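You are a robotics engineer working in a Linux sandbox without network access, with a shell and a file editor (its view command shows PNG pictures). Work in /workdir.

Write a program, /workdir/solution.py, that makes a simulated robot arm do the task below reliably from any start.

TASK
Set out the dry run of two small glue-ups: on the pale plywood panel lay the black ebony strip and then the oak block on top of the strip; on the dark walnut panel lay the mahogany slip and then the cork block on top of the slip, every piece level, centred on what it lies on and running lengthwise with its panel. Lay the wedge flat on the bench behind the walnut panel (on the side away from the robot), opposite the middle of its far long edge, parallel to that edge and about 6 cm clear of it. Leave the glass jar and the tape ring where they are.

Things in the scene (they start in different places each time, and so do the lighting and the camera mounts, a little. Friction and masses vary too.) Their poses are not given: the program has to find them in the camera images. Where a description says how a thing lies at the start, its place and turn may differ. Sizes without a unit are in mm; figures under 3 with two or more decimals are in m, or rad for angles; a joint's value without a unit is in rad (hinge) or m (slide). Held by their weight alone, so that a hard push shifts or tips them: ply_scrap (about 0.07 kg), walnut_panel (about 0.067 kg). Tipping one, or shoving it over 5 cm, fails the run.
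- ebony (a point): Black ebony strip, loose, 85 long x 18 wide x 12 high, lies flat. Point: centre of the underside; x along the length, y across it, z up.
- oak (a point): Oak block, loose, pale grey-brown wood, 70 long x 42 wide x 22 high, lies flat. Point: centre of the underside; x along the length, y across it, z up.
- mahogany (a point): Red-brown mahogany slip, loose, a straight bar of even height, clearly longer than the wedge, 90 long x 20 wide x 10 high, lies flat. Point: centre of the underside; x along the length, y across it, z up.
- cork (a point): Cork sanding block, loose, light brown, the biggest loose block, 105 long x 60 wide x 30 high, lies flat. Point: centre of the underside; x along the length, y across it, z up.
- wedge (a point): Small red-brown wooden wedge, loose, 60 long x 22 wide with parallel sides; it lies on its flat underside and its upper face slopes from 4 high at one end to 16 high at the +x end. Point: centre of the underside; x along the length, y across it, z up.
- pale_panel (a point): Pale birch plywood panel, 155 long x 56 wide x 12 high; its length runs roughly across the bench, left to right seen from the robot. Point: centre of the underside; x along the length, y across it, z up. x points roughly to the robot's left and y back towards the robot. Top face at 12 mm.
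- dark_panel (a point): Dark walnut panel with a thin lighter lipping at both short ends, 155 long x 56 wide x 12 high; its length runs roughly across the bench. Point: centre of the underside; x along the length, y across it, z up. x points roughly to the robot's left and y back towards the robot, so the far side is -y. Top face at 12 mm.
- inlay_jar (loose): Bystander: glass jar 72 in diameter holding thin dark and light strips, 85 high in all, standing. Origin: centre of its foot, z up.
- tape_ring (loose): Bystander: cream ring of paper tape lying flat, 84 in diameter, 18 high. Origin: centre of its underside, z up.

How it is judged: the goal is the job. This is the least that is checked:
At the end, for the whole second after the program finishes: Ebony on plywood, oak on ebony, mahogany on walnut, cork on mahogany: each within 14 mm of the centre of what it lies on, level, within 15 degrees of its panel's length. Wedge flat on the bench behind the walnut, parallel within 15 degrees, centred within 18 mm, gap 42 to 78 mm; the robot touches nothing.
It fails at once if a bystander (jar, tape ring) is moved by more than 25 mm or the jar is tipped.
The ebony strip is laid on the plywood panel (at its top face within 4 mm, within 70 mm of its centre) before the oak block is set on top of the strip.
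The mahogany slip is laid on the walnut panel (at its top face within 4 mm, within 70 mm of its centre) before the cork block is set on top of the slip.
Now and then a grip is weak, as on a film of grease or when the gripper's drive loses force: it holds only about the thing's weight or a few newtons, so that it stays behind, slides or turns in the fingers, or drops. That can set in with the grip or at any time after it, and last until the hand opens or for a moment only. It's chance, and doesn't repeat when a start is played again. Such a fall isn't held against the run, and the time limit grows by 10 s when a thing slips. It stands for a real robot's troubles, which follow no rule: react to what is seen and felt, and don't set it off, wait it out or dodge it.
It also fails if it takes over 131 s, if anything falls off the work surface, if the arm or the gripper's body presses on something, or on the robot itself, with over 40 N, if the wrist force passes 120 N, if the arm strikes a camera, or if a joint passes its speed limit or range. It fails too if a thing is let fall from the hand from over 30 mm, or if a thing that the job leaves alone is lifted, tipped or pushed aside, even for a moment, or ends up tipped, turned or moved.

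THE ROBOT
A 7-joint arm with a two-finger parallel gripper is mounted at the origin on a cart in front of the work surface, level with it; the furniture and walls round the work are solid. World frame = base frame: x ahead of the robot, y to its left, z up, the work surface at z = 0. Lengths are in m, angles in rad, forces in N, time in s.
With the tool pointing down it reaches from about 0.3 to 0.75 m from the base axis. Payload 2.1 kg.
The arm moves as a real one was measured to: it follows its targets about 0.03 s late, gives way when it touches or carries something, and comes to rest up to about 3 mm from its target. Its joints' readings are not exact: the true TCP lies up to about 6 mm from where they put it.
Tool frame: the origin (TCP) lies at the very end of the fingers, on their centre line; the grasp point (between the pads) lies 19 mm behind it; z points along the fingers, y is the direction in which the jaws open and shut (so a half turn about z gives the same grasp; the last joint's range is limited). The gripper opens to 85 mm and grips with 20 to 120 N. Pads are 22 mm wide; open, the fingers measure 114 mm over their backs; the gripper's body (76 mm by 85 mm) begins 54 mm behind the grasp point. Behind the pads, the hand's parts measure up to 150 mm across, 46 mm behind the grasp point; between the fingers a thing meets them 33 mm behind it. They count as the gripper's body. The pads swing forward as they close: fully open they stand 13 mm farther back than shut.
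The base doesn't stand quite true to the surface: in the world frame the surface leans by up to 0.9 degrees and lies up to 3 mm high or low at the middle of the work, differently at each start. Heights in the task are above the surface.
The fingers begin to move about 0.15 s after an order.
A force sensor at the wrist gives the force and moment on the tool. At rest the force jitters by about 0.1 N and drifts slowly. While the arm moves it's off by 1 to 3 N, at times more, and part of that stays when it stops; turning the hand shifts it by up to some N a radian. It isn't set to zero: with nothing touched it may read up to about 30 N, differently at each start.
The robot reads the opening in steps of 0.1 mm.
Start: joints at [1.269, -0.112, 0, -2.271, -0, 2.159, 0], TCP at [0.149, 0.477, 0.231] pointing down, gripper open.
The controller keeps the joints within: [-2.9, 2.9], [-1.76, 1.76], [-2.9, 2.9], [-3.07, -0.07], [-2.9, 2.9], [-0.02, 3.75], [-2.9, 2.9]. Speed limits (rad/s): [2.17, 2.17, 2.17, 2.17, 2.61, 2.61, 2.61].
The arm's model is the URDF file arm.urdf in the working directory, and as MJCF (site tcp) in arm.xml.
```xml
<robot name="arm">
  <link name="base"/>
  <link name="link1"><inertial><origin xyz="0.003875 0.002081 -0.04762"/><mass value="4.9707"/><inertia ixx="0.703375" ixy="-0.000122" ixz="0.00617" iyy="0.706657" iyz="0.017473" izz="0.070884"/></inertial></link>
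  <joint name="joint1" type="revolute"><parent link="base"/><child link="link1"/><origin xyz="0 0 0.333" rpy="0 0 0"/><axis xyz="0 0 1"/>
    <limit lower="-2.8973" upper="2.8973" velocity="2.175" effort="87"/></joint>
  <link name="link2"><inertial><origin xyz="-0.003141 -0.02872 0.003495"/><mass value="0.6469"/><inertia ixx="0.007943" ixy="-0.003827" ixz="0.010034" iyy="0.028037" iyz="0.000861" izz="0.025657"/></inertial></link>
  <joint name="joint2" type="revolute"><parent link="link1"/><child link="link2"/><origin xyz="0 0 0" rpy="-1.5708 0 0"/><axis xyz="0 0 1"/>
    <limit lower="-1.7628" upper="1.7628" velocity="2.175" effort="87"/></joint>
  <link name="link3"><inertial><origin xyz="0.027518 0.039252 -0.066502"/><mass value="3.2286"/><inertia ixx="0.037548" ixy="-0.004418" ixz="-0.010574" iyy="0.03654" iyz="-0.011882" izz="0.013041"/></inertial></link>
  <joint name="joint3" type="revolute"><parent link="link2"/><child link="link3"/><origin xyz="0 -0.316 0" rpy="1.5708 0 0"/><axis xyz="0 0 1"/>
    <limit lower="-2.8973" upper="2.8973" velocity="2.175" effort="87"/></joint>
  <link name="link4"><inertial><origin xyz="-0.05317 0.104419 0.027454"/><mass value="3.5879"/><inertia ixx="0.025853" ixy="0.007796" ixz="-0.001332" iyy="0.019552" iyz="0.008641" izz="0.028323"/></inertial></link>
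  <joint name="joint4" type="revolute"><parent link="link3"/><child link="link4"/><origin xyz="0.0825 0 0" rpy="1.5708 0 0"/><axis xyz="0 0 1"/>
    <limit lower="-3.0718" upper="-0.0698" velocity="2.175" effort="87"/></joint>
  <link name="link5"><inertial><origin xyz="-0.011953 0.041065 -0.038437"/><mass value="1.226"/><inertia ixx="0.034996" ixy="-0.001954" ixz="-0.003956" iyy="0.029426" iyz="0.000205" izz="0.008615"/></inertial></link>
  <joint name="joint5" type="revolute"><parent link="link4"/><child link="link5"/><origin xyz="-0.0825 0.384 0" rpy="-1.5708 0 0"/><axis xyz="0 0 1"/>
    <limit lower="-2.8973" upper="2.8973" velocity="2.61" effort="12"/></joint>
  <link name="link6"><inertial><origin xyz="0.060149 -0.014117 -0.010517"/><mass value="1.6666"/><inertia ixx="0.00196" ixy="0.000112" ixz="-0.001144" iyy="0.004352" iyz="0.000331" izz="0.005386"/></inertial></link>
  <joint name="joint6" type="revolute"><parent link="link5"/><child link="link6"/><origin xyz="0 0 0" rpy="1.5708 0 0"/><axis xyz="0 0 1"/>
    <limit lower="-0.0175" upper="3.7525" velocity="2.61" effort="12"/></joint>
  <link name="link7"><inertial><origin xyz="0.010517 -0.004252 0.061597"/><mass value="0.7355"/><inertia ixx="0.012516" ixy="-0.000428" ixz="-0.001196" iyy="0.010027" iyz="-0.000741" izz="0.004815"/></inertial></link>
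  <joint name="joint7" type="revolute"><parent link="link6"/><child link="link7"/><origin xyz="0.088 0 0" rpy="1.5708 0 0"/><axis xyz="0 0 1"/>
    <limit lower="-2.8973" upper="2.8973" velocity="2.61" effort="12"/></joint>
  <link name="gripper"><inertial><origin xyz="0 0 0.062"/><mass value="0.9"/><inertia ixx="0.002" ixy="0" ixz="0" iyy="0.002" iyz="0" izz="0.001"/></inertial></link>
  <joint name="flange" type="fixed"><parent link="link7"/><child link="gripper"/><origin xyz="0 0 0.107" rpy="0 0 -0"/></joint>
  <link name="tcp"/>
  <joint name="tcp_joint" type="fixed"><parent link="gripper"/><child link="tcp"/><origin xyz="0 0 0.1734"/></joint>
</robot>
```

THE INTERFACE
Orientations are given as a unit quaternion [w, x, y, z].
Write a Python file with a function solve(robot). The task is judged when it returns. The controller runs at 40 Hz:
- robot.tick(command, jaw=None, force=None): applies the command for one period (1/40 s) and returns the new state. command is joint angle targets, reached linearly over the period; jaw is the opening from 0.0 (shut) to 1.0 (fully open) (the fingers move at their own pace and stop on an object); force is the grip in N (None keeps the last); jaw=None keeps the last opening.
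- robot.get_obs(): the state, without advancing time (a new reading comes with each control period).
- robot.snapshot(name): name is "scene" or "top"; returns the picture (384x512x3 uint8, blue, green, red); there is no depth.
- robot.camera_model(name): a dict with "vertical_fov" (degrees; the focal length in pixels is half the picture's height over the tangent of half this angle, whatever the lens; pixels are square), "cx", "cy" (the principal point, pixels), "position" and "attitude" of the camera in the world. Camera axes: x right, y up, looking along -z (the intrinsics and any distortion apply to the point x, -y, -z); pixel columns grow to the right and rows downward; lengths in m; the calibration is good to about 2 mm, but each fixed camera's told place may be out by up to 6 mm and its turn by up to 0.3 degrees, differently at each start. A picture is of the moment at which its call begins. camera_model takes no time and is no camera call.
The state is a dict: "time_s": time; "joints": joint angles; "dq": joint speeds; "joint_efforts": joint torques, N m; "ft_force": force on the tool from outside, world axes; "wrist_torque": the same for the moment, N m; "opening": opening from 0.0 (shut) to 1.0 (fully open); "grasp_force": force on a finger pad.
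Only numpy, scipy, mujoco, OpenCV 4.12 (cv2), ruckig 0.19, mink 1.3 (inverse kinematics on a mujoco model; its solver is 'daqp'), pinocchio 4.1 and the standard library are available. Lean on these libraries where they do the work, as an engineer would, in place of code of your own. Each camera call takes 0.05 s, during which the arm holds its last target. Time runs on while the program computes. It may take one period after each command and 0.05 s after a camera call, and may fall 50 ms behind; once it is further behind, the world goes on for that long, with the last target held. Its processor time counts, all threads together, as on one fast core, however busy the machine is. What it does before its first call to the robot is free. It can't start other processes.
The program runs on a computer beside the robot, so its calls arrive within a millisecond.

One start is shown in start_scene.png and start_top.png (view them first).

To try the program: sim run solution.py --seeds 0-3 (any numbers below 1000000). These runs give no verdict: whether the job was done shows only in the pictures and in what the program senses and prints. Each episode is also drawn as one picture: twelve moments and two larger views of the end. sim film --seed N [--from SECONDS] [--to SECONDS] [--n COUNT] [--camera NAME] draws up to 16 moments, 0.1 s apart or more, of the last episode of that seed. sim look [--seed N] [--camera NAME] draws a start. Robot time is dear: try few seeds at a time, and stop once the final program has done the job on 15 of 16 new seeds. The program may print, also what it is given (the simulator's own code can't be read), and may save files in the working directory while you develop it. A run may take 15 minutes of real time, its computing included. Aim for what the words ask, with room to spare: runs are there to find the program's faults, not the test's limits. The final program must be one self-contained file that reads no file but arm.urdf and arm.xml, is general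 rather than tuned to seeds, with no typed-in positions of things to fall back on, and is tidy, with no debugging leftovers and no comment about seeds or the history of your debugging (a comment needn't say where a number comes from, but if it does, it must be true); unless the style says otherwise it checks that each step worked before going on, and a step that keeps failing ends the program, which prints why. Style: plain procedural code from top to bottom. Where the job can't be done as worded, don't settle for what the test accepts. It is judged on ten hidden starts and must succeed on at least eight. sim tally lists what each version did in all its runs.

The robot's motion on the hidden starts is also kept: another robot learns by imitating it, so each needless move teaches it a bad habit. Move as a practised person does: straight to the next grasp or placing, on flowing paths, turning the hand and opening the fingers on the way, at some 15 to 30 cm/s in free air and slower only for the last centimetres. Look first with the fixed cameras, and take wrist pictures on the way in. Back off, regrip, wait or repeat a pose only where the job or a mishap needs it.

View /workdir/start_scene.png

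View /workdir/start_top.png

```bash
cd /workdir; ls -la; cat arm.xml; sim --help; nproc
```

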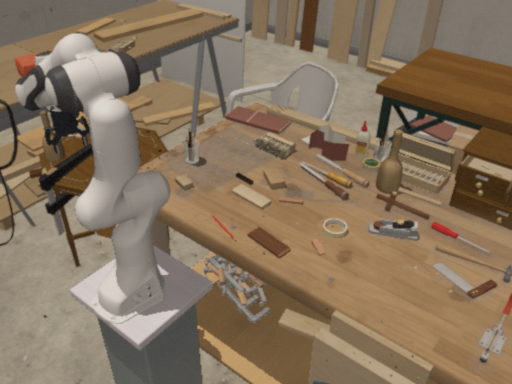

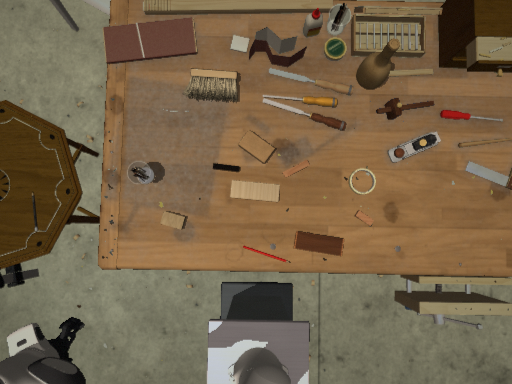

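```text
total 568
drwxr-xr-x  3 agent agent   4096 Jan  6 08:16 .
drwxr-xr-x 23 root  root    4096 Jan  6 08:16 ..
-rw-r--r--  1 agent agent   3563 Jan  1  1970 arm.urdf
-rw-r--r--  1 agent agent   2529 Jan  1  1970 arm.xml
drwxr-xr-x  2 agent agent   4096 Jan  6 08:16 pics
-rw-r--r--  1 agent agent 289009 Jan  1  1970 start_scene.png
-rw-r--r--  1 agent agent 269409 Jan  1  1970 start_top.png
<mujoco model="arm">
  <compiler angle="radian" eulerseq="XYZ"/>
  <worldbody>
    <body name="link1" pos="0 0 0.333" euler="0 0 0">
      <joint name="joint1" axis="0 0 1" range="-2.8973 2.8973" armature="0.152"/>
      <inertial pos="0.003875 0.002081 -0.04762" mass="4.9707" fullinertia="0.703375 0.706657 0.070884 -0.000122 0.00617 0.017473"/>
      <body name="link2" pos="0 0 0" euler="-1.5708 0 0">
        <joint name="joint2" axis="0 0 1" range="-1.7628 1.7628" armature="0.056"/>
        <inertial pos="-0.003141 -0.02872 0.003495" mass="0.6469" fullinertia="0.007943 0.028037 0.025657 -0.003827 0.010034 0.000861"/>
        <body name="link3" pos="0 -0.316 0" euler="1.5708 0 0">
          <joint name="joint3" axis="0 0 1" range="-2.8973 2.8973" armature="0.11"/>
          <inertial pos="0.027518 0.039252 -0.066502" mass="3.2286" fullinertia="0.037548 0.03654 0.013041 -0.004418 -0.010574 -0.011882"/>
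          <body name="link4" pos="0.0825 0 0" euler="1.5708 0 0">
            <joint name="joint4" axis="0 0 1" range="-3.0718 -0.0698" armature="0.195"/>
            <inertial pos="-0.05317 0.104419 0.027454" mass="3.5879" fullinertia="0.025853 0.019552 0.028323 0.007796 -0.001332 0.008641"/>
            <body name="link5" pos="-0.0825 0.384 0" euler="-1.5708 0 0">
              <joint name="joint5" axis="0 0 1" range="-2.8973 2.8973" armature="0.11"/>
              <inertial pos="-0.011953 0.041065 -0.038437" mass="1.226" fullinertia="0.034996 0.029426 0.008615 -0.001954 -0.003956 0.000205"/>
              <body name="link6" pos="0 0 0" euler="1.5708 0 0">
                <joint name="joint6" axis="0 0 1" range="-0.0175 3.7525" armature="0.115"/>
                <inertial pos="0.060149 -0.014117 -0.010517" mass="1.6666" fullinertia="0.00196 0.004352 0.005386 0.000112 -0.001144 0.000331"/>
                <body name="link7" pos="0.088 0 0" euler="1.5708 0 0">
                  <joint name="joint7" axis="0 0 1" range="-2.8973 2.8973" armature="0.0372"/>
                  <inertial pos="0.010517 -0.004252 0.061597" mass="0.7355" fullinertia="0.012516 0.010027 0.004815 -0.000428 -0.001196 -0.000741"/>
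                  <body name="gripper" pos="0 0 0.107" euler="0 0 -0">
                    <inertial pos="0 0 0.062" mass="0.9" diaginertia="0.002 0.002 0.001"/>
                    <site name="tcp" pos="0 0 0.1734"/>
                  </body>
                </body>
              </body>
            </body>
          </body>
        </body>
      </body>
    </body>
  </worldbody>
</mujoco>usage: sim [-h] {run,look,film,tally} ...

positional arguments:
  {run,look,film,tally}

options:
  -h, --help            show this help message and exit
4
```

```bash
cd /workdir; for c in run look film tally; do sim $c --help; done; ls pics; sim look --seed 1; ls -la pics . ; python3 -c "import cv2,mujoco,mink,ruckig;print(mujoco.__version__)"; pip list 2>/dev/null
```

```text
usage: sim run [-h] [--seeds SEEDS] [--film] program

positional arguments:
  program

options:
  -h, --help     show this help message and exit
  --seeds SEEDS
  --film
usage: sim look [-h] [--seed SEED] [--camera CAMERA]

options:
  -h, --help       show this help message and exit
  --seed SEED
  --camera CAMERA
usage: sim film [-h] [--seed SEED] [--from START] [--to STOP] [--n N]
                [--camera CAMERA]

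options:
  -h, --help       show this help message and exit
  --seed SEED
  --from START
  --to STOP
  --n N
  --camera CAMERA
usage: sim tally [-h] [program]

positional arguments:
  program

options:
  -h, --help  show this help message and exit
picture: /workdir/pics/look_1.png
.:
total 568
drwxr-xr-x  3 agent agent   4096 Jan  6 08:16 .
drwxr-xr-x 23 root  root    4096 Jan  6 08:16 ..
-rw-r--r--  1 agent agent   3563 Jan  1  1970 arm.urdf
-rw-r--r--  1 agent agent   2529 Jan  1  1970 arm.xml
drwxr-xr-x  2 agent agent   4096 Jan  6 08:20 pics
-rw-r--r--  1 agent agent 289009 Jan  1  1970 start_scene.png
-rw-r--r--  1 agent agent 269409 Jan  1  1970 start_top.png

pics:
total 296
drwxr-xr-x 2 agent agent   4096 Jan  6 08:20 .
drwxr-xr-x 3 agent agent   4096 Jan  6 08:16 ..
-rw-r--r-- 1 agent agent 291423 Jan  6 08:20 look_1.png
3.10.0
```

```bash
cd /workdir; time (for s in 1 2 3 4 5 6; do sim look --seed $s --camera top; done); ls pics; python3 -c "
import cv2
print(cv2.imread('pics/look_1.png').shape)"
```

```text
picture: /workdir/pics/look_2.png
picture: /workdir/pics/look_3.png
picture: /workdir/pics/look_4.png
picture: /workdir/pics/look_5.png
picture: /workdir/pics/look_6.png
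picture: /workdir/pics/look_7.png
look_1.png
look_2.png
look_3.png
look_4.png
look_5.png
look_6.png
look_7.png
(384, 512, 3)

real	0m15.925s
user	0m0.170s
sys	0m0.035s
```

```bash
cd /workdir; python3 -c "
import cv2,numpy as np
ims=[cv2.resize(cv2.imread(f'pics/look_{i}.png')[90:290,100:420],None,fx=3,fy=3,interpolation=cv2.INTER_CUBIC) for i in range(2,8)]
cv2.imwrite('m.png',np.vstack([np.hstack(ims[i:i+2]) for i in (0,2,4)]))"
mkdir -p data; cat > snap.py <<'E'
import numpy as np, cv2, json, time, os
def solve(robot):
    out={}
    tag=str(int(time.time()*1000)%10**9)
    for n in ("top","scene"):
        out[n]={k:(np.asarray(v).tolist()) for k,v in robot.camera_model(n).items()}
        cv2.imwrite(f"data/{tag}_{n}.png",robot.snapshot(n))
    print(tag,out); print(robot.get_obs())
    json.dump(out,open(f"data/{tag}.json","w"))
E
sim run snap.py --seeds 1-3; ls data
```

View /workdir/m.png

```text
seed 1: ran (1.4 s)
  peaks (forces smoothed over 0.04 s; joint_speed as a share of its limit): {'wrist_N': 0.06, 'joint_speed': 0.0}
  printed:
    223658677 {'top': {'vertical_fov': 49.32970604868601, 'cx': 256.37233801971826, 'cy': 194.30722642245183, 'position': [0.4861111654456026, 0.012837063912677363, 1.345397475114857], 'attitude': [-0.7002626851367738, -0.004156385373369469, 0.009255514957900519, 0.7138131630255411]}, 'scene': {'vertical_fov': 42.01662370074429, 'cx': 250.06030958207614, 'cy': 191.25129486236855, 'position': [-0.5880242468912231, -0.9215372570913873, 1.1242833799209888], 'attitude': [0.8046895349083941, 0.4087785925243994, -0.18962257565963533, -0.38654636656278246]}}
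    {'time_s': 0.1, 'joints': array([ 1.26887206e+00, -1.12409750e-01,  5.41961463e-07, -2.27321364e+00,
           -8.16181218e-05,  2.15958590e+00,  6.92048792e-06]), 'dq': array([ 3.87993013e-04,  3.86010275e-04,  3.51987658e-04, -7.57851846e-04,
            3.28001886e-05,  1.14615747e-04, -4.95895443e-04]), 'joint_efforts': array([ -0.24181689, -26.21042447,  -0.40067178,  23.37717532,
             0.62582022,   2.6726146 ,   0.1089927 ]), 'ft_force': array([  2.40708072, -14.24206024,  -6.56673073]), 'wrist_torque': array([-0.17449488,  0.05440554, -0.17358428]), 'grasp_force': 0.0, 'opening': 1.000117096018735}
seed 2: ran (1.4 s)
  peaks (forces smoothed over 0.04 s; joint_speed as a share of its limit): {'wrist_N': 0.03, 'joint_speed': 0.0}
  printed:
    223658642 {'top': {'vertical_fov': 49.32970604868601, 'cx': 256.37233801971826, 'cy': 194.30722642245183, 'position': [0.45205215031532836, -0.010084718711211969, 1.372841946713981], 'attitude': [-0.6961916493329108, -0.02478486740229965, 0.014821728552371162, 0.7172748525563207]}, 'scene': {'vertical_fov': 42.01662370074429, 'cx': 250.06030958207614, 'cy': 191.25129486236855, 'position': [-0.6256659128374756, -0.952677891303121, 1.1020129884908465], 'attitude': [0.8034334311021437, 0.41327851985250696, -0.19390562328577854, -0.38222532107921864]}}
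    {'time_s': 0.1, 'joints': array([ 1.26882423e+00, -1.12415554e-01, -4.29409123e-06, -2.27322111e+00,
           -8.06824622e-05,  2.15959120e+00,  6.33259385e-06]), 'dq': array([-0.0011606 , -0.00092036, -0.00141574, -0.0009406 ,  0.00055293,
           -0.00098718,  0.00048516]), 'joint_efforts': array([  0.09511015, -26.62909505,  -0.036671  ,  23.24549593,
             0.55093015,   2.66833867,   0.05538017]), 'ft_force': array([ -0.53831492,  -5.60108577, -21.79697915]), 'wrist_torque': array([ 0.18572476,  0.30891562, -0.08476336]), 'grasp_force': 0.0, 'opening': 1.000117096018735}
seed 3: ran (1.4 s)
  peaks (forces smoothed over 0.04 s; joint_speed as a share of its limit): {'wrist_N': 0.03, 'joint_speed': 0.0}
  printed:
    223658797 {'top': {'vertical_fov': 49.32970604868601, 'cx': 256.37233801971826, 'cy': 194.30722642245183, 'position': [0.45057277981723864, -0.002121607561983778, 1.3651849261252365], 'attitude': [-0.7023602457556145, -0.021634023663519863, 0.016596708407519305, 0.7112992362376575]}, 'scene': {'vertical_fov': 42.01662370074429, 'cx': 250.06030958207614, 'cy': 191.25129486236855, 'position': [-0.6296789103113396, -0.9342477859708949, 1.0962189777264668], 'attitude': [0.8093768501483373, 0.4127175688288209, -0.2037264007175753, -0.36478606946352204]}}
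    {'time_s': 0.1, 'joints': array([ 1.26874157e+00, -1.12416573e-01, -2.14233657e-05, -2.27322025e+00,
           -8.09491856e-05,  2.15959100e+00,  8.58924407e-06]), 'dq': array([-1.84849580e-04,  8.67484144e-04,  7.40781367e-05,  9.52654986e-04,
           -5.45983718e-04,  4.56536772e-04,  3.96237968e-04]), 'joint_efforts': array([  0.52320747, -26.56499168,   0.33256076,  23.27445773,
             0.57760637,   2.61581662,   0.03383567]), 'ft_force': array([ 7.03504217, -0.15163278,  0.40636441]), 'wrist_torque': array([-0.0081035 , -0.08378957, -0.05798866]), 'grasp_force': 0.0, 'opening': 1.000117096018735}
3 run
223658642.json
223658642_scene.png
223658642_top.png
223658677.json
223658677_scene.png
223658677_top.png
223658797.json
223658797_scene.png
223658797_top.png
```

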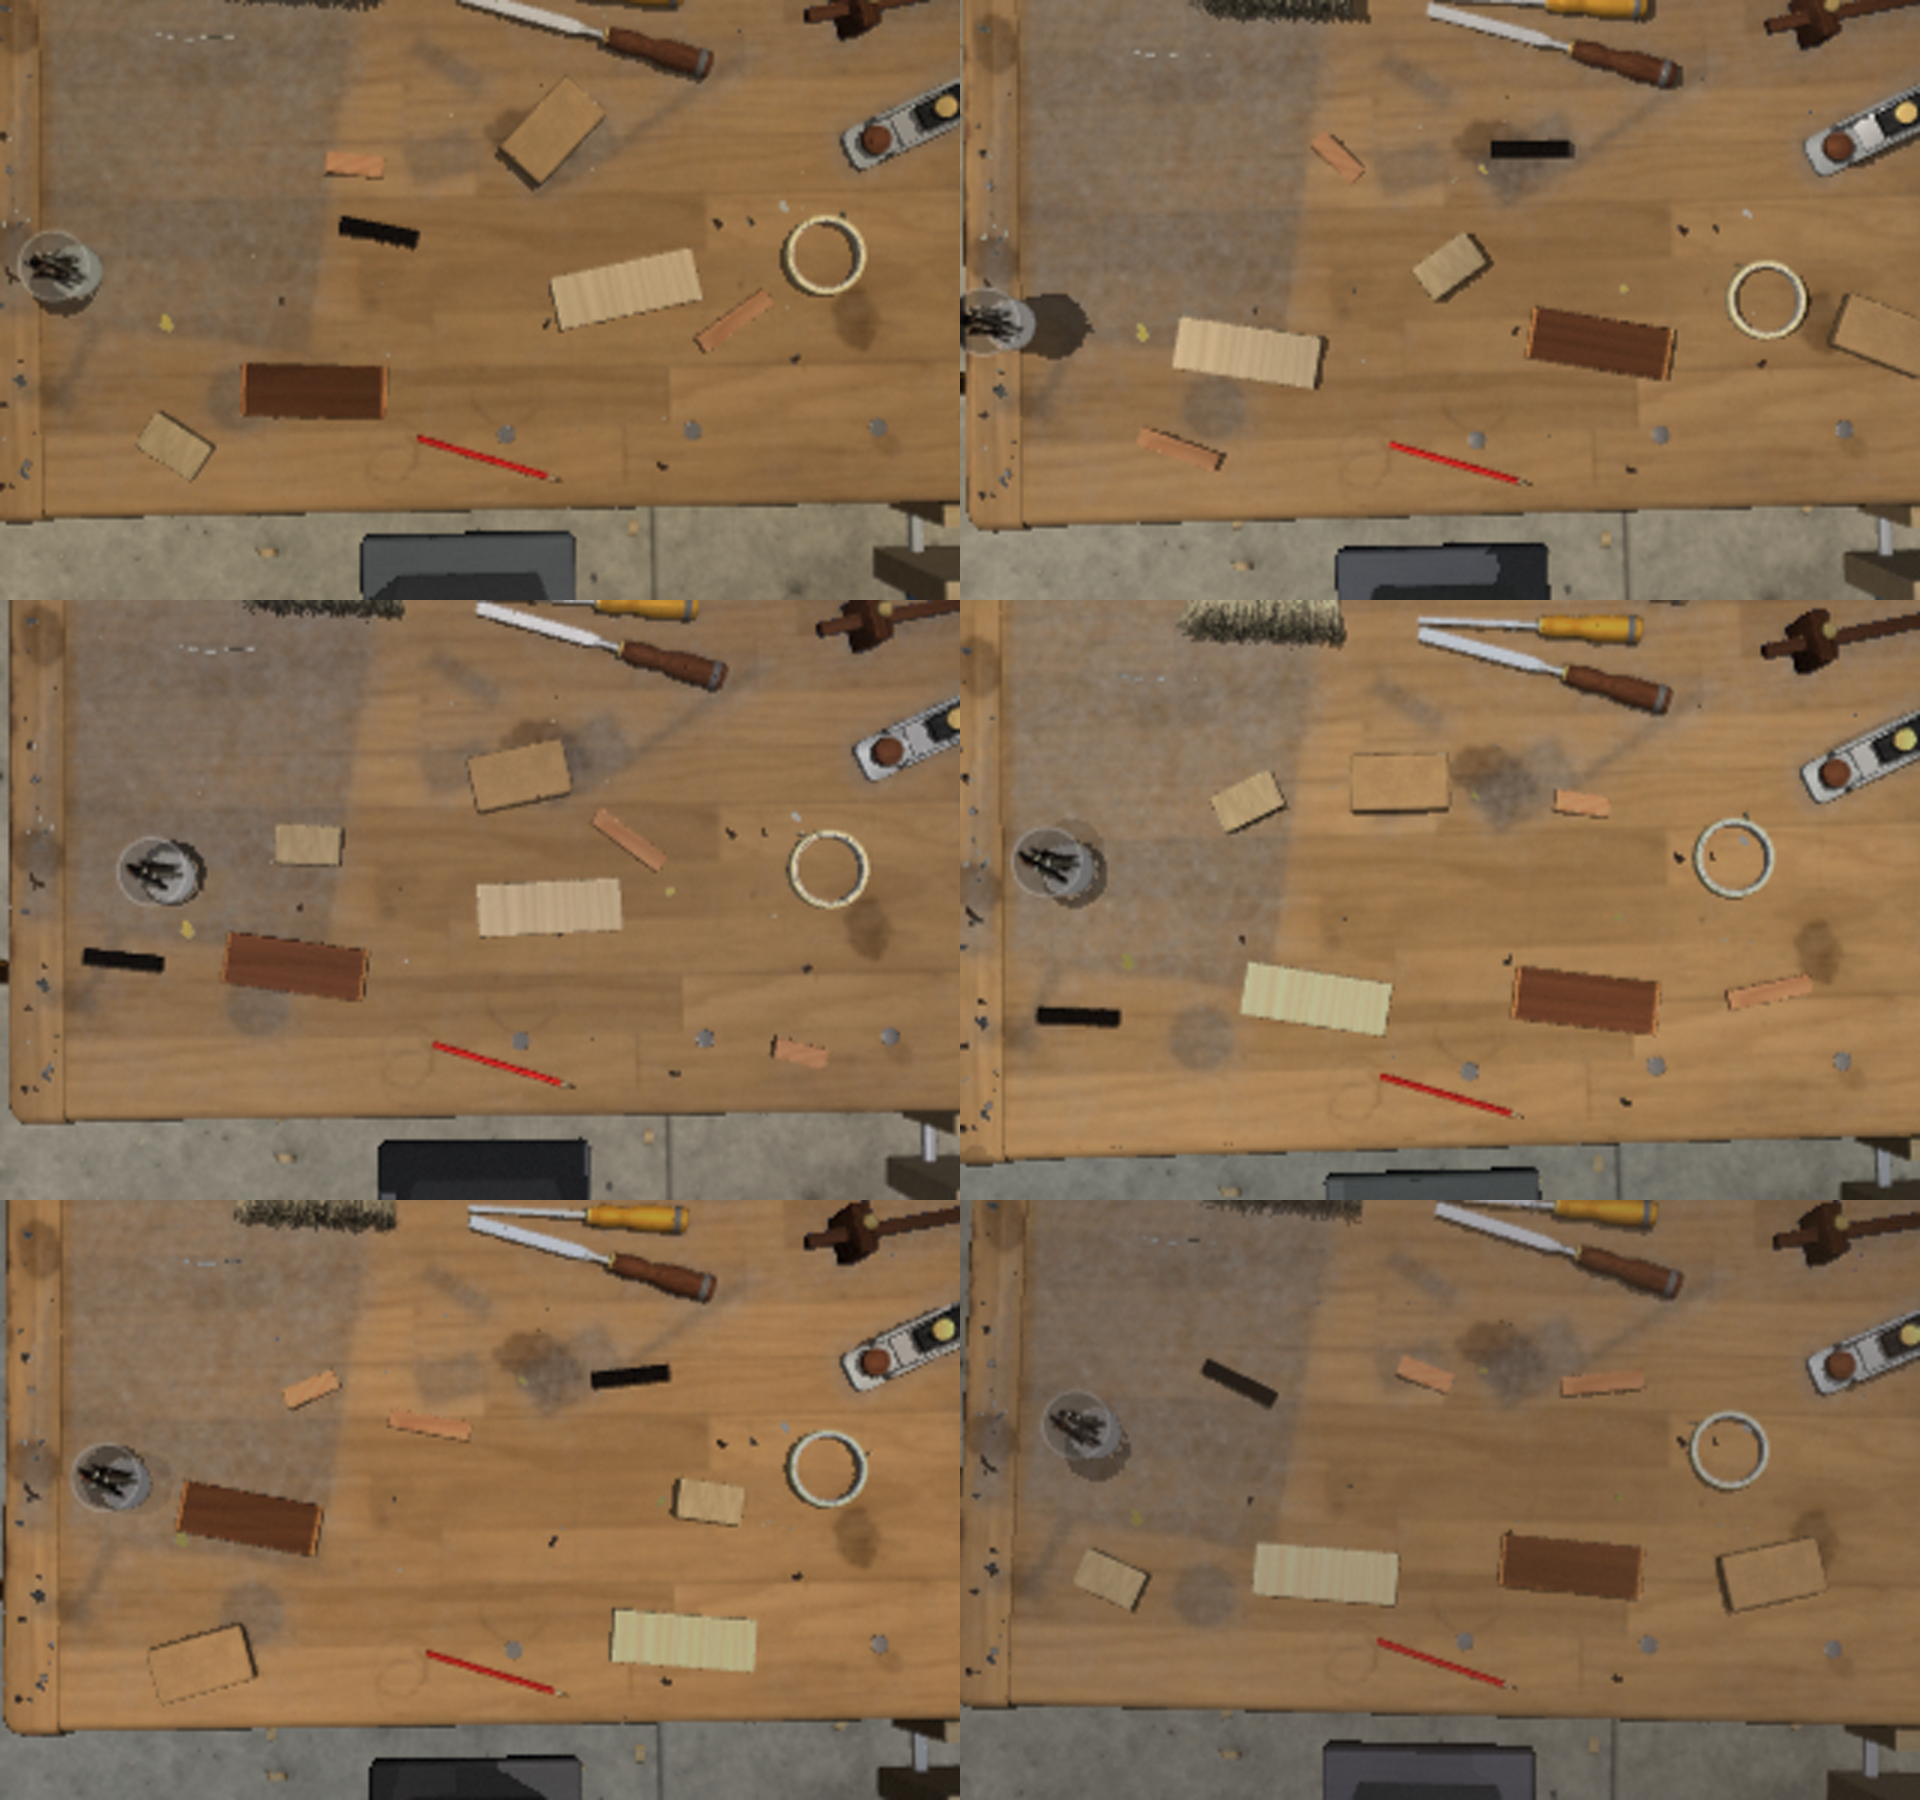

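```bash
cd /workdir; mkdir -p looks; for s in $(seq 1 60); do for c in top scene; do f=$(sim look --seed $s --camera $c | awk '{print $2}'); mv $f looks/${s}_$c.png; done; done; ls looks | wc -l
python3 -c "
import cv2,numpy as np
ims=[cv2.imread(f'looks/{i}_top.png')[90:290,85:435] for i in range(7,37)]
cv2.imwrite('m.png',np.vstack([np.hstack(ims[i:i+5]) for i in range(0,30,5)]))
ims=[cv2.resize(cv2.imread(f'looks/{i}_scene.png')[120:300,130:400],None,fx=3.5,fy=3.5,interpolation=cv2.INTER_CUBIC) for i in range(1,7)]
cv2.imwrite('m2.png',np.vstack([np.hstack(ims[i:i+2]) for i in (0,2,4)]))
a=cv2.imread('looks/1_top.png').astype(int);b=cv2.imread('data/223658677_top.png');print(np.abs(a-b).mean(),(a-b).std())"
```

View /workdir/m.png

View /workdir/m2.png

```text
120
0.0 0.0
```

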